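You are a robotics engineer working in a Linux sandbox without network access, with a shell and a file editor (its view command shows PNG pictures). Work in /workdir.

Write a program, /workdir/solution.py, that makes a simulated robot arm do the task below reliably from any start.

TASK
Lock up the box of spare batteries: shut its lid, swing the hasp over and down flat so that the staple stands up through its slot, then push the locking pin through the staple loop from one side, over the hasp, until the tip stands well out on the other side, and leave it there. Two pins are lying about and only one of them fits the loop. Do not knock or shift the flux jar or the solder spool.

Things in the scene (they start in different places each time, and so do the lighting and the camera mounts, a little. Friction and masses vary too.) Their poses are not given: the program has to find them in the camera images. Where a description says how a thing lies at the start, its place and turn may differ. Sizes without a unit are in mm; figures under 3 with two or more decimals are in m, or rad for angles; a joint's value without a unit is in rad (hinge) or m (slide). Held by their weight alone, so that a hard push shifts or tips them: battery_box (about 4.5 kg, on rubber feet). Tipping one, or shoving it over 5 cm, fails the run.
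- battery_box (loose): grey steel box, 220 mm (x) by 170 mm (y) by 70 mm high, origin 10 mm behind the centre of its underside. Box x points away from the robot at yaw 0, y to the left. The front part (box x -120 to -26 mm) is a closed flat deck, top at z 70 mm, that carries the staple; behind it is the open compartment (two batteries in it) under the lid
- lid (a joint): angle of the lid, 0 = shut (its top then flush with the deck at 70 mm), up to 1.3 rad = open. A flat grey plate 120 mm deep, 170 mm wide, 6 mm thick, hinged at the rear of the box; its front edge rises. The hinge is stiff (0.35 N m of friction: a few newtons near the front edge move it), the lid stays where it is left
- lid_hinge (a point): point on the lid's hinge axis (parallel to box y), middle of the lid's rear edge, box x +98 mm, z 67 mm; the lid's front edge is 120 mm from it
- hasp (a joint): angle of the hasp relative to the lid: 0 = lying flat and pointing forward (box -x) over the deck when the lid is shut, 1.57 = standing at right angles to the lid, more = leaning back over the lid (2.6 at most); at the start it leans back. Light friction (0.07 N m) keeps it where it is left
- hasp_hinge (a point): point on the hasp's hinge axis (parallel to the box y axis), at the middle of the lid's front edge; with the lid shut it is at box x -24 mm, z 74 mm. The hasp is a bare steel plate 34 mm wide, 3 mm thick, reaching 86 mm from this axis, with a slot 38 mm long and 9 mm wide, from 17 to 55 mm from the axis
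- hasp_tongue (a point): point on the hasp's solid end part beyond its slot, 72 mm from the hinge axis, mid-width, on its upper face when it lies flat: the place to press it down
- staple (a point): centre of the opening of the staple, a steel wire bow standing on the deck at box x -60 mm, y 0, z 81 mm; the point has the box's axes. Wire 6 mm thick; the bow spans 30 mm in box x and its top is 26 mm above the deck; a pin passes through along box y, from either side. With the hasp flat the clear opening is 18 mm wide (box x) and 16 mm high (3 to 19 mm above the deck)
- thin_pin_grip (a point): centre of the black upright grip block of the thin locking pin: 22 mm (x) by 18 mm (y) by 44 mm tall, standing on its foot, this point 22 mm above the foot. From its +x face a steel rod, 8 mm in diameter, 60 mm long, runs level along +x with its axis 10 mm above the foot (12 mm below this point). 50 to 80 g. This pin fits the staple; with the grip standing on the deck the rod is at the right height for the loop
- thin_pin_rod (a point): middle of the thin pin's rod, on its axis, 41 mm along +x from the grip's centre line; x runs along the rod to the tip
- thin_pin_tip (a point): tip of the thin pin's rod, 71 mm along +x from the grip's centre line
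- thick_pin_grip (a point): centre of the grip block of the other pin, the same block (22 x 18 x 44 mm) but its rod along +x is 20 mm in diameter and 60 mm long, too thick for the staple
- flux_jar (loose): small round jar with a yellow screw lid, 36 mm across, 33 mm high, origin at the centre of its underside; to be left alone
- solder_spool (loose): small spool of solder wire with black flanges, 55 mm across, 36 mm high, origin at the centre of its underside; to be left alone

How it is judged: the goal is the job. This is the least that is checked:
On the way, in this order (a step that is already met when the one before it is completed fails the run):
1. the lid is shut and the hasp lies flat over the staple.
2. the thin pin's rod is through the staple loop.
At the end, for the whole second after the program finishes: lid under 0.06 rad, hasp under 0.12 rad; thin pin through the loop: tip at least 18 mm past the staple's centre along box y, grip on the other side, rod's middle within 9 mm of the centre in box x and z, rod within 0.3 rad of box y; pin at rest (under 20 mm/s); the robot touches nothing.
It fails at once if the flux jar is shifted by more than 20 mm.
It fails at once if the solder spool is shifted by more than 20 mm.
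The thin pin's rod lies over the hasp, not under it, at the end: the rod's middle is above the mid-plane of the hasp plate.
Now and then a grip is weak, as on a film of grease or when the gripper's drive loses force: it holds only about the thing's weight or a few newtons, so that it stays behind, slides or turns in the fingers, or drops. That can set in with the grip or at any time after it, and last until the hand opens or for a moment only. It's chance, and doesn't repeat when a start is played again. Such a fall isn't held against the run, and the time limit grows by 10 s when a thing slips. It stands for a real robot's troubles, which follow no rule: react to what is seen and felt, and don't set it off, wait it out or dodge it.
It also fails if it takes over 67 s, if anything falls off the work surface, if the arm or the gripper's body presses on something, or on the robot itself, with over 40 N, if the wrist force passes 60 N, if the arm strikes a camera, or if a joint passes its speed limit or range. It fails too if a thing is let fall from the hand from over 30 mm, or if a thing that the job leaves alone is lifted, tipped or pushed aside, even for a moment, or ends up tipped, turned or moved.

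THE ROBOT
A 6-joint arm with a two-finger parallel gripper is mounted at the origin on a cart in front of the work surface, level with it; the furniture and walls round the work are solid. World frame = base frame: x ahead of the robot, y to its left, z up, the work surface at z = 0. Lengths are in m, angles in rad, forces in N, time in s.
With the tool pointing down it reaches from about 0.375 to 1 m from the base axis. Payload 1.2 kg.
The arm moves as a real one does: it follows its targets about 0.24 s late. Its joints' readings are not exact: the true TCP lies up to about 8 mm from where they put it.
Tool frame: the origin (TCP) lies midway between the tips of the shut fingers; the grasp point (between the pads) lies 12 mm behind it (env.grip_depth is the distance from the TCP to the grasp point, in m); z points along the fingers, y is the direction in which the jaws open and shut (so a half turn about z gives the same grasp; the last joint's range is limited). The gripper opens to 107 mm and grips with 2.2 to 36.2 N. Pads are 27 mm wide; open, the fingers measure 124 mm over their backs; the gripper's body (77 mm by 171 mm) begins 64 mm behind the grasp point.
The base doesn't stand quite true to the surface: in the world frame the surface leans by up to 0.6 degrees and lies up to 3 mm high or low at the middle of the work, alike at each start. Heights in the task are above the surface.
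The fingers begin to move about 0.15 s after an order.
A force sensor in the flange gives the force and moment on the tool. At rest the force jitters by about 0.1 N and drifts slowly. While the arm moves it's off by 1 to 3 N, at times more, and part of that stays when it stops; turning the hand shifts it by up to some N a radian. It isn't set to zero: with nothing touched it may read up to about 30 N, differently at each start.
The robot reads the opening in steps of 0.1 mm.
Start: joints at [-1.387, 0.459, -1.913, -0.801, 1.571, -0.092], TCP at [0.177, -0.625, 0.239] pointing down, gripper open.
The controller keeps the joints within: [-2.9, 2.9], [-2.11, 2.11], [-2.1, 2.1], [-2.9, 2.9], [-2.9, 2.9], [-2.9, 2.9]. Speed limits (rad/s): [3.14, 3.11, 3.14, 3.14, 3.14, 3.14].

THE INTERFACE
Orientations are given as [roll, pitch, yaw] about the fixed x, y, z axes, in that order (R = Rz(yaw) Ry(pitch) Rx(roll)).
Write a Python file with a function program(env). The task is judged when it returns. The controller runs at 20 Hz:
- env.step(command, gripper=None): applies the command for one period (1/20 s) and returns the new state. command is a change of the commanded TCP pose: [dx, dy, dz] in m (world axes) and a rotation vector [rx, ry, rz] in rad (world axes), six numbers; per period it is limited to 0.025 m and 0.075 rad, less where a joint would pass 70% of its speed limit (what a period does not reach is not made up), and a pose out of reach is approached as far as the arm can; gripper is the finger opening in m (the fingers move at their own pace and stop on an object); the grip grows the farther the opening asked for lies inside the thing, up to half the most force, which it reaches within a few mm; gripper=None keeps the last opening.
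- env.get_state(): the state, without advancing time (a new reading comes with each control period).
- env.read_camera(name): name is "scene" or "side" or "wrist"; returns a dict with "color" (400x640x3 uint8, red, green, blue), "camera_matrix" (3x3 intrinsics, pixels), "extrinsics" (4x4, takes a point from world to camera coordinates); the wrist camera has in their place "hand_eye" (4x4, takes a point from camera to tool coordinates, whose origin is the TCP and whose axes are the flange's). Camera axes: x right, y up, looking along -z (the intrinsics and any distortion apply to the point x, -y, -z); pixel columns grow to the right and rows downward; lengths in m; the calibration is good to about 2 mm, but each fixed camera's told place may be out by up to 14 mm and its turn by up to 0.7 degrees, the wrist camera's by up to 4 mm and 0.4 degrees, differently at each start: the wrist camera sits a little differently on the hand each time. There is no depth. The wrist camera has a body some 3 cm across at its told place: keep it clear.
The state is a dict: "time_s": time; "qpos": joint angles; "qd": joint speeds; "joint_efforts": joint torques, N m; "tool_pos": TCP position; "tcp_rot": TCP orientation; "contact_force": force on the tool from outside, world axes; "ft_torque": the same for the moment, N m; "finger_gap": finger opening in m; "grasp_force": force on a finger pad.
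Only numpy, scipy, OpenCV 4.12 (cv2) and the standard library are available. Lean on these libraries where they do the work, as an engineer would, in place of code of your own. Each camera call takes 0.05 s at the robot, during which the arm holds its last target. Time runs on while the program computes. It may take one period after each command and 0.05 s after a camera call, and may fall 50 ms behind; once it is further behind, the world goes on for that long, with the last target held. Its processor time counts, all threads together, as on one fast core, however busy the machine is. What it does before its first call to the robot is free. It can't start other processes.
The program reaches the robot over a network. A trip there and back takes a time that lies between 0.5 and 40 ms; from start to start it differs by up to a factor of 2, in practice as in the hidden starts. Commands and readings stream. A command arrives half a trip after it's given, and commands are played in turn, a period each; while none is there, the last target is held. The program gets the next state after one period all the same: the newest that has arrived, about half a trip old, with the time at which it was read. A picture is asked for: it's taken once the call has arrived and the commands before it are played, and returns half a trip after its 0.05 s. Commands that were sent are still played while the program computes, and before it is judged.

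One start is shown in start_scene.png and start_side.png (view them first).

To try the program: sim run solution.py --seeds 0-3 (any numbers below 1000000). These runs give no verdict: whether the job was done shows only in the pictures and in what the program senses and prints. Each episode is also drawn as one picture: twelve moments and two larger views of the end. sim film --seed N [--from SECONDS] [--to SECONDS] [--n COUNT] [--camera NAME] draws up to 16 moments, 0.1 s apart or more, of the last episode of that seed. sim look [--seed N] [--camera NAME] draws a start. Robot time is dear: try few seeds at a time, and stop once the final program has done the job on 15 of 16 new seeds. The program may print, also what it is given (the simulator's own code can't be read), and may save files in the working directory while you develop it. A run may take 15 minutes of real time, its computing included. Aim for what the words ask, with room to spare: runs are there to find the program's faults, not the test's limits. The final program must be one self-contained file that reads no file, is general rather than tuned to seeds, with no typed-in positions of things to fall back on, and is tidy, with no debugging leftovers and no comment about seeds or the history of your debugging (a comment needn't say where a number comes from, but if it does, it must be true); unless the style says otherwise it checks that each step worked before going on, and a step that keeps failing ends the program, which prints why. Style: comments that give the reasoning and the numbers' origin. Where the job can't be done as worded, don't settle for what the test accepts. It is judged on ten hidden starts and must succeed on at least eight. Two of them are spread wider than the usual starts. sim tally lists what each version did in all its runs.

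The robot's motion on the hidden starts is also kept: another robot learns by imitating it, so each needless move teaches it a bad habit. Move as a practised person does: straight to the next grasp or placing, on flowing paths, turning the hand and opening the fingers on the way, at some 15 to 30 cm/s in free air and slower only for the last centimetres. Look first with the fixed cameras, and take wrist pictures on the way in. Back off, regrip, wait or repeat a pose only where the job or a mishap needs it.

View /workdir/start_scene.png

View /workdir/start_side.png

```bash
cd /workdir; ls -la; sim --help; sim run --help; sim look --help; sim film --help; nproc; python3 -c "import cv2,scipy,sys;print(sys.version,cv2.__version__,scipy.__version__)"
```

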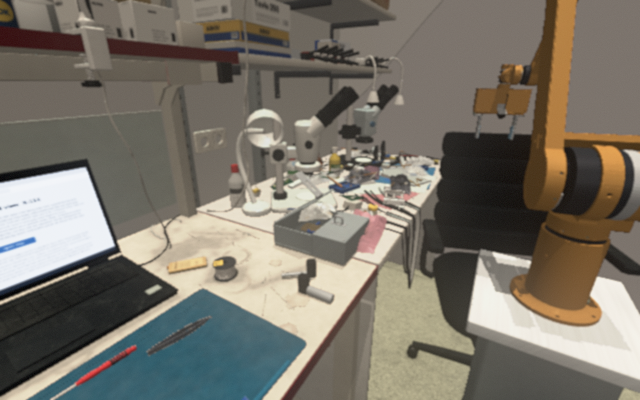

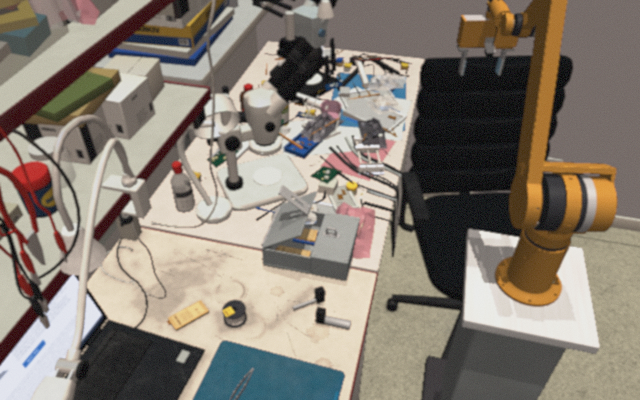

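```text
total 812
drwxr-xr-x  3 agent agent   4096 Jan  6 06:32 .
drwxr-xr-x 23 root  root    4096 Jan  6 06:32 ..
drwxr-xr-x  2 agent agent   4096 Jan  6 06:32 pics
-rw-r--r--  1 agent agent 358328 Jan  1  1970 start_scene.png
-rw-r--r--  1 agent agent 457927 Jan  1  1970 start_side.png
usage: sim [-h] {run,look,film,tally} ...

positional arguments:
  {run,look,film,tally}

options:
  -h, --help            show this help message and exit
usage: sim run [-h] [--seeds SEEDS] [--film] program

positional arguments:
  program

options:
  -h, --help     show this help message and exit
  --seeds SEEDS
  --film
usage: sim look [-h] [--seed SEED] [--camera CAMERA]

options:
  -h, --help       show this help message and exit
  --seed SEED
  --camera CAMERA
usage: sim film [-h] [--seed SEED] [--from START] [--to STOP] [--n N]
                [--camera CAMERA]

options:
  -h, --help       show this help message and exit
  --seed SEED
  --from START
  --to STOP
  --n N
  --camera CAMERA
4
3.13.15 (main, Aug  5 2026, 12:25:43) [GCC 15.3.0] 4.12.0 1.16.1
```

```bash
cd /workdir; mkdir -p data; cat > grab.py <<'E'
import numpy as np, pickle, time, os
def program(env):
    s=env.get_state(); print(s); print([a for a in dir(env) if not a.startswith('_')], env.grip_depth)
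    d={n:env.read_camera(n) for n in ('scene','side','wrist')}
    for n in d:
        print(n,{k:(np.round(v,4).tolist() if k!='color' else v.shape) for k,v in d[n].items()})
    d['state']=s
    pickle.dump(d,open('data/start_%d.pkl'%(time.time()*1000),'wb'))
E
time sim run grab.py --seeds 0-1; ls data pics; sim look --seed 2; sim tally
```

```text
seed 0: ran (1.48 s)
  peaks (forces smoothed over 0.04 s; joint_speed as a share of its limit): {'wrist_N': 0.02, 'joint_speed': 0.0}
  printed:
    {'time_s': 0.0, 'qpos': array([-1.38740398,  0.45851685, -1.91327424, -0.80004002,  1.57080296,
           -0.09241107]), 'qd': array([ 4.03112855e-04, -4.03189780e-04, -9.71500823e-04, -3.25400623e-05,
           -4.22266243e-04,  2.84578804e-04]), 'joint_efforts': array([-2.73033320e-02, -2.29683677e+01,  8.20411931e+00, -1.98339383e+00,
           -8.90422785e-03,  1.50817459e-02]), 'tool_pos': array([ 0.1769324 , -0.62513781,  0.23824951]), 'tcp_rot': array([-3.14149795e+00,  9.50053045e-04, -1.29499287e+00]), 'contact_force': array([  7.39626127,  13.91136592, -23.28212892]), 'ft_torque': array([ 0.46138706, -0.03017632,  0.13000814]), 'grasp_force': 0.0, 'finger_gap': 0.10668399999999999}
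    ['IKError', 'get_state', 'grip_depth', 'read_camera', 'step'] 0.0115
    scene {'color': (400, 640, 3), 'camera_matrix': [[306.1095, 0.0, 318.1725], [0.0, 306.1095, 196.6372], [0.0, 0.0, 1.0]], 'extrinsics': [[-0.8889, -0.4572, -0.0266, 0.4837], [0.1337, -0.3148, 0.9397, -0.1884], [-0.4381, 0.8318, 0.341, -0.6631], [0.0, 0.0, 0.0, 1.0]]}
    side {'color': (400, 640, 3), 'camera_matrix': [[526.5817, 0.0, 307.861], [0.0, 526.5817, 204.6764], [0.0, 0.0, 1.0]], 'extrinsics': [[-0.9655, -0.2603, -0.0079, 0.5343], [0.1676, -0.6442, 0.7463, -0.1683], [-0.1994, 0.7192, 0.6656, -1.3214], [0.0, 0.0, 0.0, 1.0]]}
    wrist {'color': (400, 640, 3), 'camera_matrix': [[370.8359, 0.0, 322.6453], [0.0, 370.8359, 201.8986], [0.0, 0.0, 1.0]], 'hand_eye': [[-0.002, 0.9594, 0.282, 0.0783], [1.0, 0.0021, 0.0002, 0.0227], [-0.0004, 0.282, -0.9594, -0.1586], [0.0, 0.0, 0.0, 1.0]]}
seed 1: ran (1.47 s)
  peaks (forces smoothed over 0.04 s; joint_speed as a share of its limit): {'wrist_N': 0.02, 'joint_speed': 0.0}
  printed:
    {'time_s': 0.0, 'qpos': array([-1.38739864,  0.45852175, -1.9132817 , -0.80004535,  1.57080447,
           -0.09239692]), 'qd': array([-2.29060555e-04,  4.24483845e-05, -8.36669133e-04,  3.09884155e-04,
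            1.33687503e-03,  1.08223647e-03]), 'joint_efforts': array([-1.90679551e-02, -2.30181670e+01,  8.22291530e+00, -1.97775400e+00,
            3.30614198e-02,  3.52561669e-02]), 'tool_pos': array([ 0.17693559, -0.62513423,  0.23824404]), 'tcp_rot': array([-3.14149581e+00,  9.56920614e-04, -1.29500167e+00]), 'contact_force': array([  1.98757656, -13.47903592,  -6.00946465]), 'ft_torque': array([ 0.04093209, -0.00240765,  0.04031056]), 'grasp_force': 0.0, 'finger_gap': 0.10668399999999999}
    ['IKError', 'get_state', 'grip_depth', 'read_camera', 'step'] 0.0115
    scene {'color': (400, 640, 3), 'camera_matrix': [[306.1095, 0.0, 318.1725], [0.0, 306.1095, 196.6372], [0.0, 0.0, 1.0]], 'extrinsics': [[-0.8658, -0.5003, -0.0109, 0.5314], [0.1646, -0.3052, 0.938, -0.1919], [-0.4726, 0.8103, 0.3466, -0.6503], [0.0, 0.0, 0.0, 1.0]]}
    side {'color': (400, 640, 3), 'camera_matrix': [[526.5817, 0.0, 307.861], [0.0, 526.5817, 204.6764], [0.0, 0.0, 1.0]], 'extrinsics': [[-0.9709, -0.2393, -0.0046, 0.5302], [0.1577, -0.6542, 0.7397, -0.1672], [-0.18, 0.7175, 0.6729, -1.3485], [0.0, 0.0, 0.0, 1.0]]}
    wrist {'color': (400, 640, 3), 'camera_matrix': [[370.8359, 0.0, 322.6453], [0.0, 370.8359, 201.8986], [0.0, 0.0, 1.0]], 'hand_eye': [[-0.002, 0.9594, 0.282, 0.0783], [1.0, 0.0021, 0.0002, 0.0227], [-0.0004, 0.282, -0.9594, -0.1586], [0.0, 0.0, 0.0, 1.0]]}
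2 run
data:
start_1799217216396.pkl
start_1799217216854.pkl

pics:
picture: /workdir/pics/look_1.png
version 1, grab.py: 2 runs, on seeds 0-1; peak wrist force 0 N, highest fall 0 mm, largest shift of a thing to be left alone 0 mm
The program as it stands hasn't run.

real	0m18.768s
user	0m0.036s
sys	0m0.004s
```

View /workdir/pics/look_1.png

```bash
cd /workdir; sim run grab.py --seeds 2-11 >/dev/null; ls data pics; cat > mont.py <<'E'
import pickle,glob,cv2,numpy as np
fs=sorted(glob.glob('data/start_*.pkl'))
for cam,box in (('side',(130,140,430,380)),('scene',(150,150,430,340))):
    ims=[]
    for i,f in enumerate(fs):
        d=pickle.load(open(f,'rb'))
        im=d[cam]['color'][box[1]:box[3],box[0]:box[2],::-1]
        im=cv2.resize(im,None,fx=2,fy=2,interpolation=cv2.INTER_CUBIC)
        cv2.putText(im,str(i),(5,25),0,1,(0,0,255),2)
        ims.append(im)
    cv2.imwrite(f'm_{cam}.png',np.vstack([np.hstack(ims[i:i+3]) for i in range(0,12,3)]))
E
python3 mont.py
```

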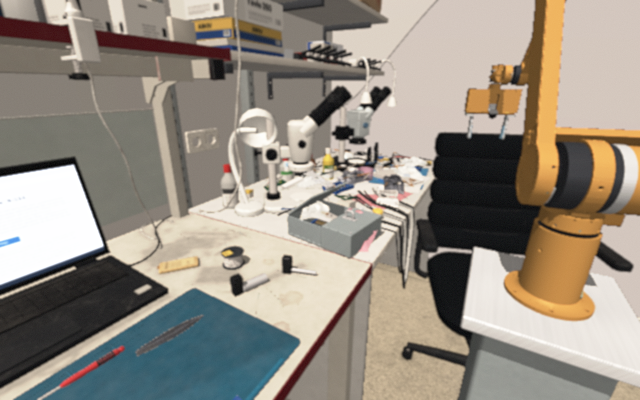

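```text
data:
start_1799217216396.pkl
start_1799217216854.pkl
start_1799217241730.pkl
start_1799217243670.pkl
start_1799217244336.pkl
start_1799217244588.pkl
start_1799217247492.pkl
start_1799217250849.pkl
start_1799217251397.pkl
start_1799217252239.pkl
start_1799217253753.pkl
start_1799217254947.pkl

pics:
look_1.png
```

View /workdir/m_side.png

View /workdir/m_scene.png

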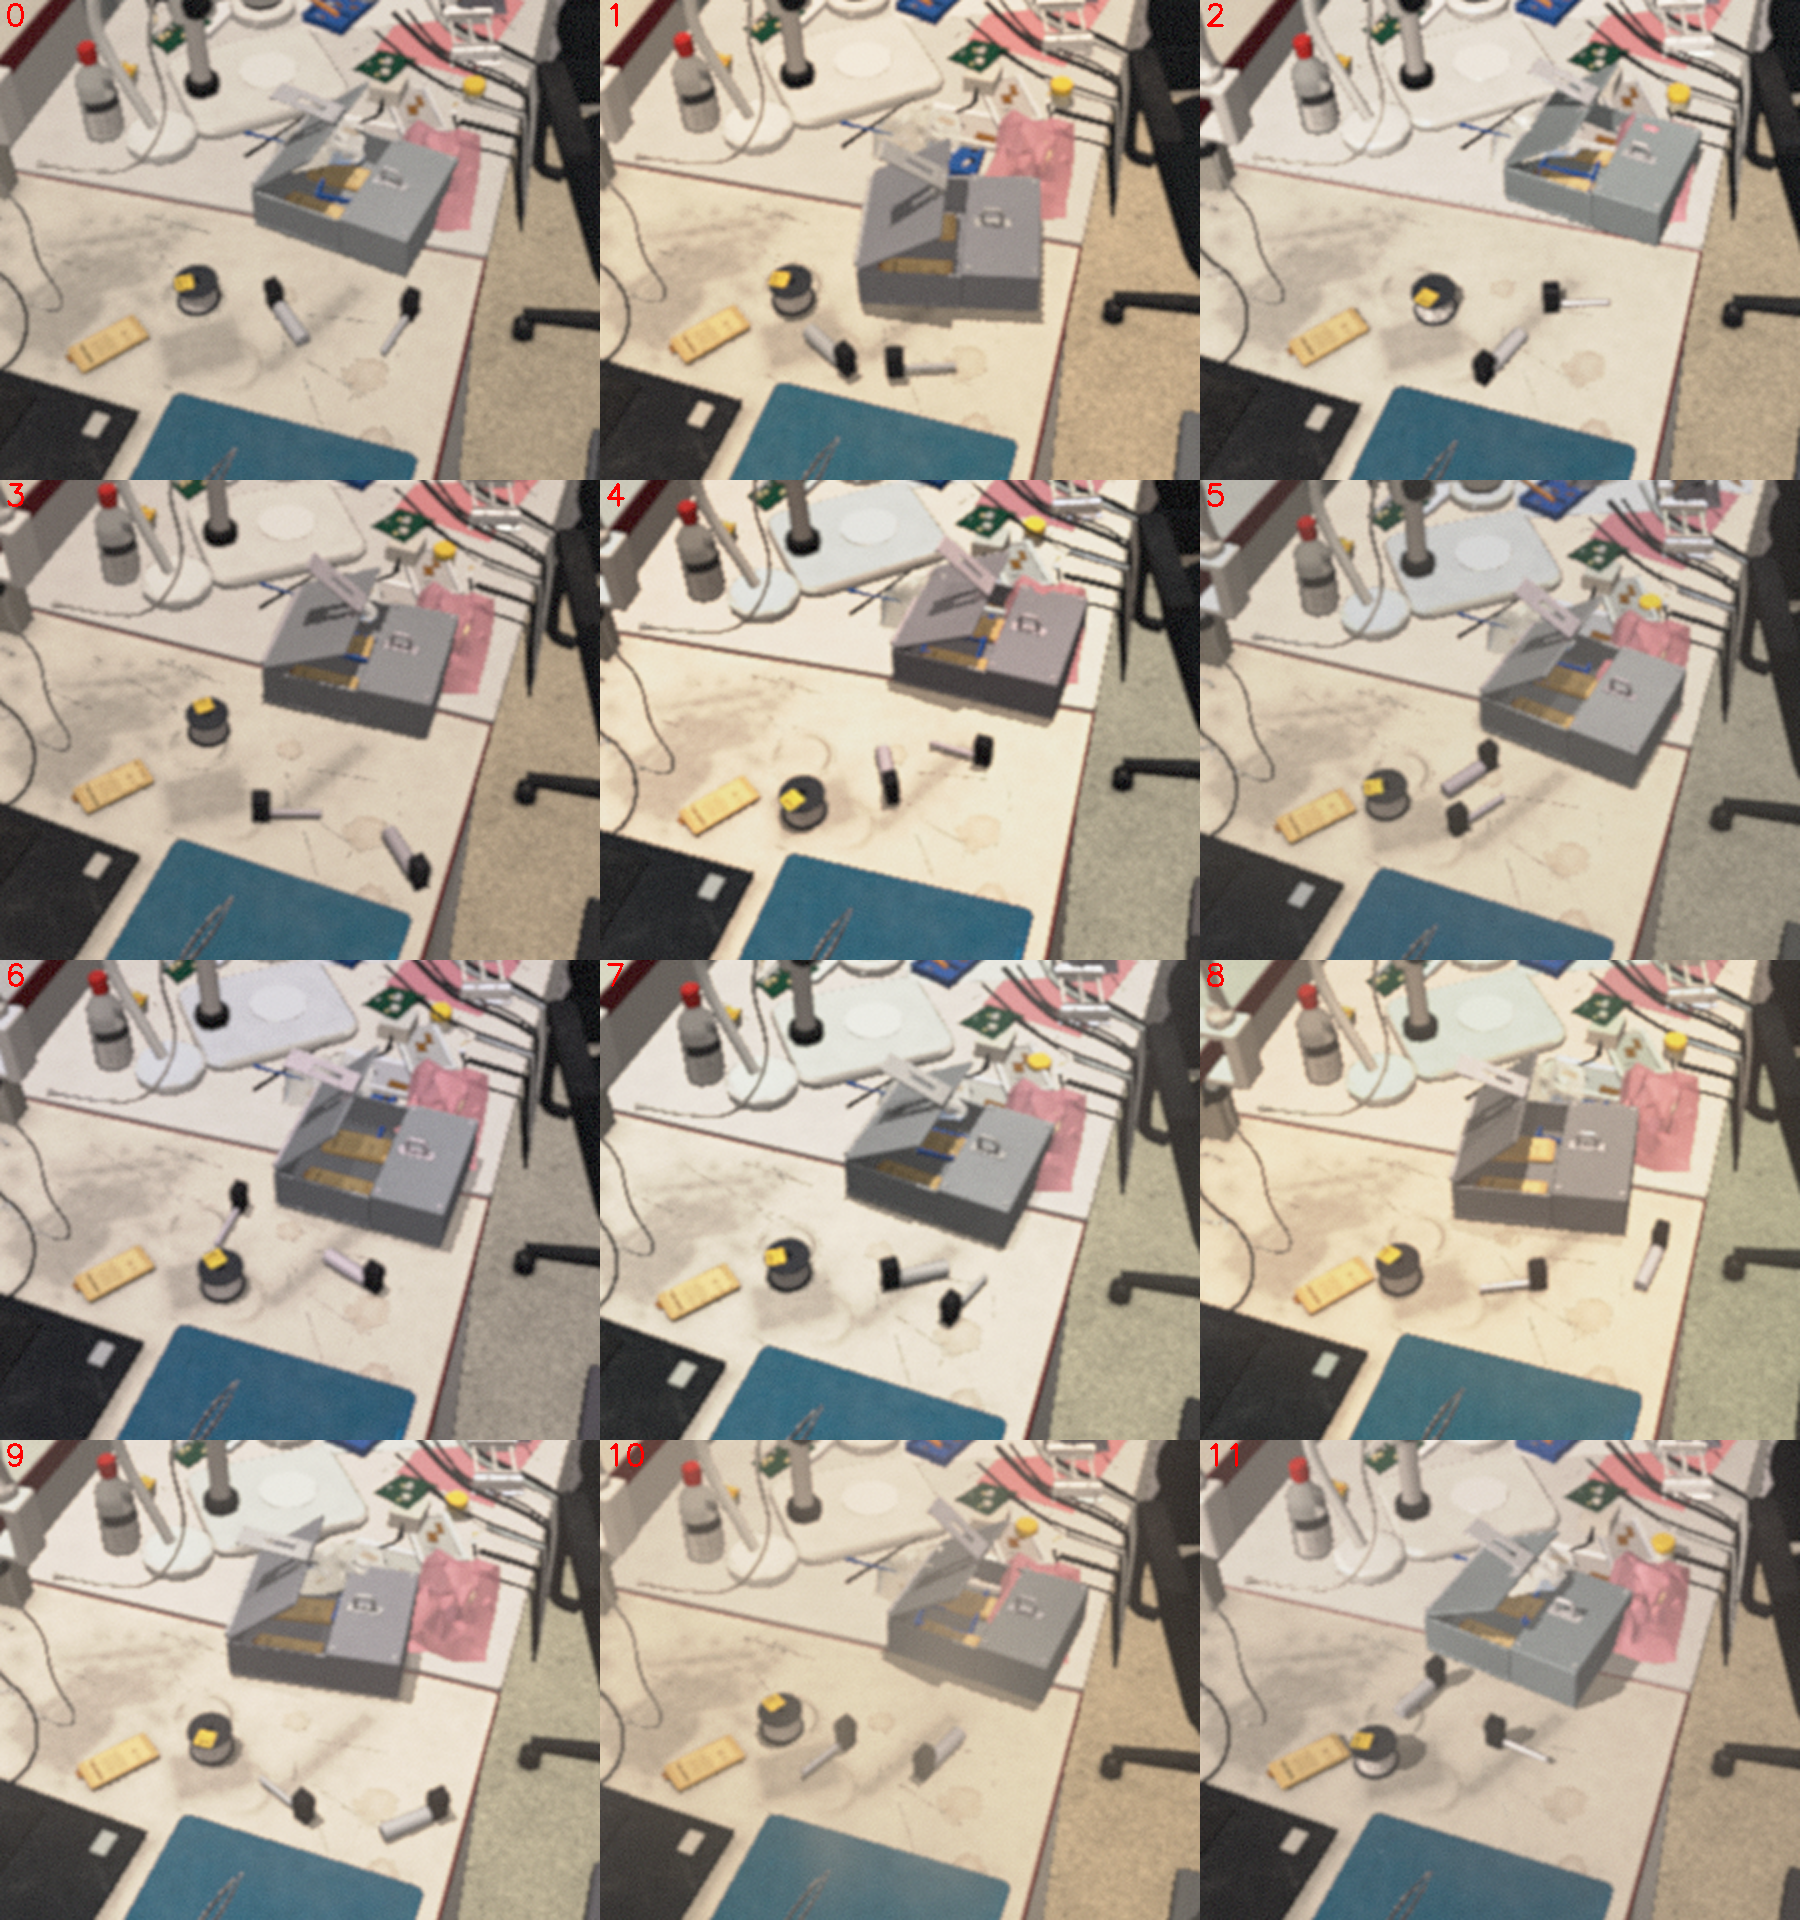

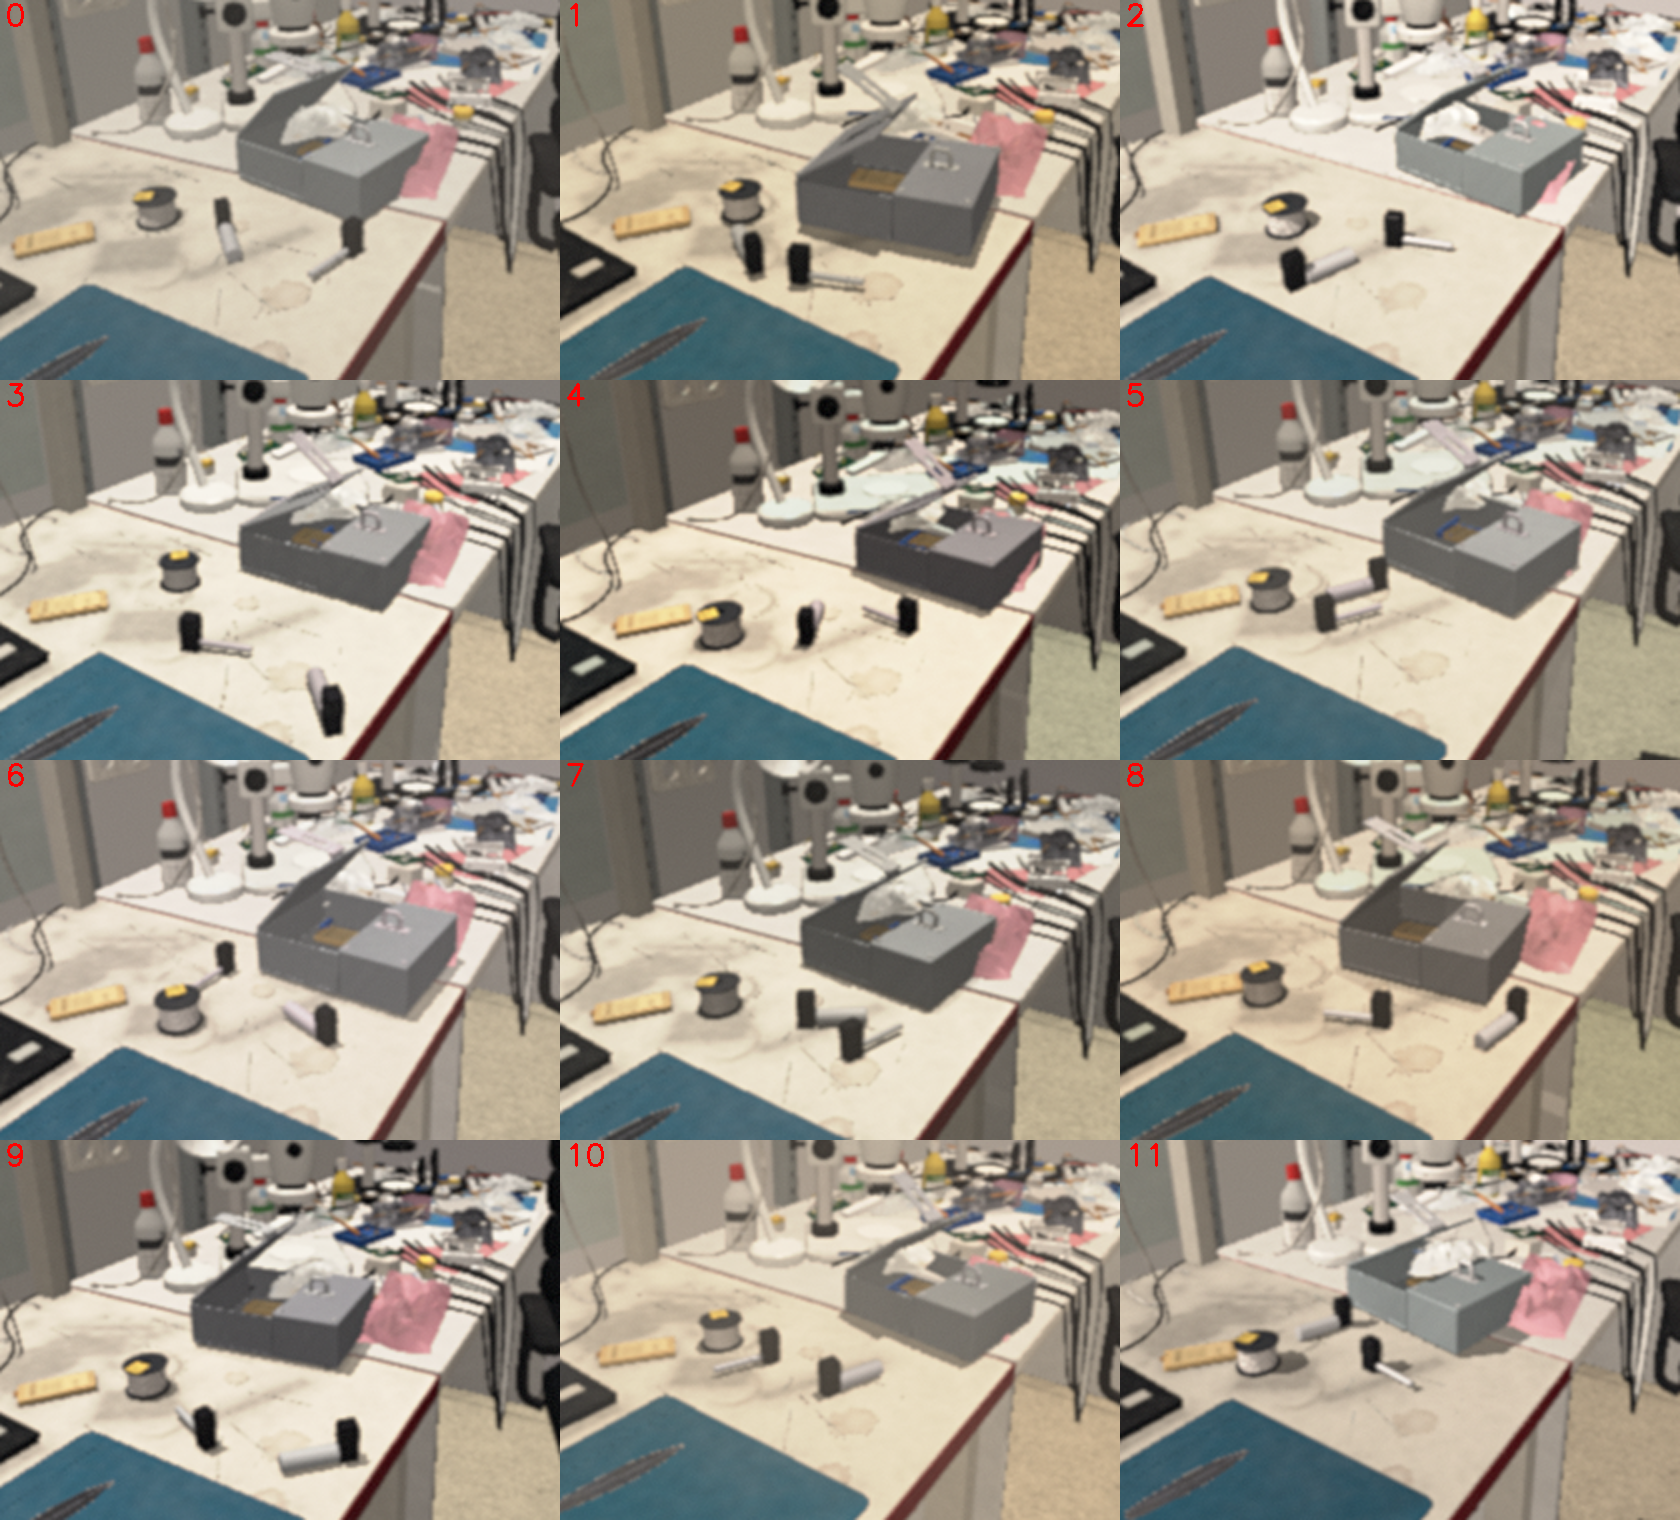

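```bash
cd /workdir; cat > rect.py <<'E'
import pickle,glob,cv2,numpy as np
fs=sorted(glob.glob('data/start_*.pkl'))
def proj(c,P):
    E=c['extrinsics'];K=c['camera_matrix'];p=P@E[:3,:3].T+E[:3,3]
    return np.stack([K[0,0]*p[...,0]/-p[...,2]+K[0,2],K[1,1]*p[...,1]/p[...,2]+K[1,2]],-1)
X,Y=np.meshgrid(np.arange(1.1,.35,-.0015),np.arange(.55,-.45,-.0015),indexing='ij')
rows=[]
for i in (0,1):
  d=pickle.load(open(fs[i],'rb'));r=[]
  for cam in ('side','scene'):
    E=d[cam]['extrinsics'];print(cam,np.linalg.inv(E)[:3,3])
    uv=proj(d[cam],np.stack([X,Y,0*X],-1)).astype('f4')
    im=cv2.remap(d[cam]['color'][...,::-1],uv[...,0],uv[...,1],cv2.INTER_CUBIC)
    for x in np.arange(.4,1.1,.1): cv2.line(im,(0,int((1.1-x)/.0015)),(700,int((1.1-x)/.0015)),(0,255,0));cv2.putText(im,'%.1f'%x,(0,int((1.1-x)/.0015)),0,.5,(0,0,255))
    for y in np.arange(-.4,.55,.1): cv2.line(im,(int((.55-y)/.0015),0),(int((.55-y)/.0015),600),(0,255,0));cv2.putText(im,'%.1f'%y,(int((.55-y)/.0015),12),0,.5,(0,0,255))
    r.append(im)
  rows.append(np.hstack(r))
cv2.imwrite('t.png',np.vstack(rows))
cv2.imwrite('t2.png',cv2.resize(d['wrist']['color'][...,::-1],None,fx=2,fy=2))
E
python3 rect.py
```

View /workdir/t.png

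View /workdir/t2.png

```text
side [0.28064966 0.98105293 1.00933041]
scene [0.16466637 0.71342482 0.41599806]
side [0.29844319 0.98505612 1.03352965]
scene [0.18430083 0.73417835 0.41114969]
```

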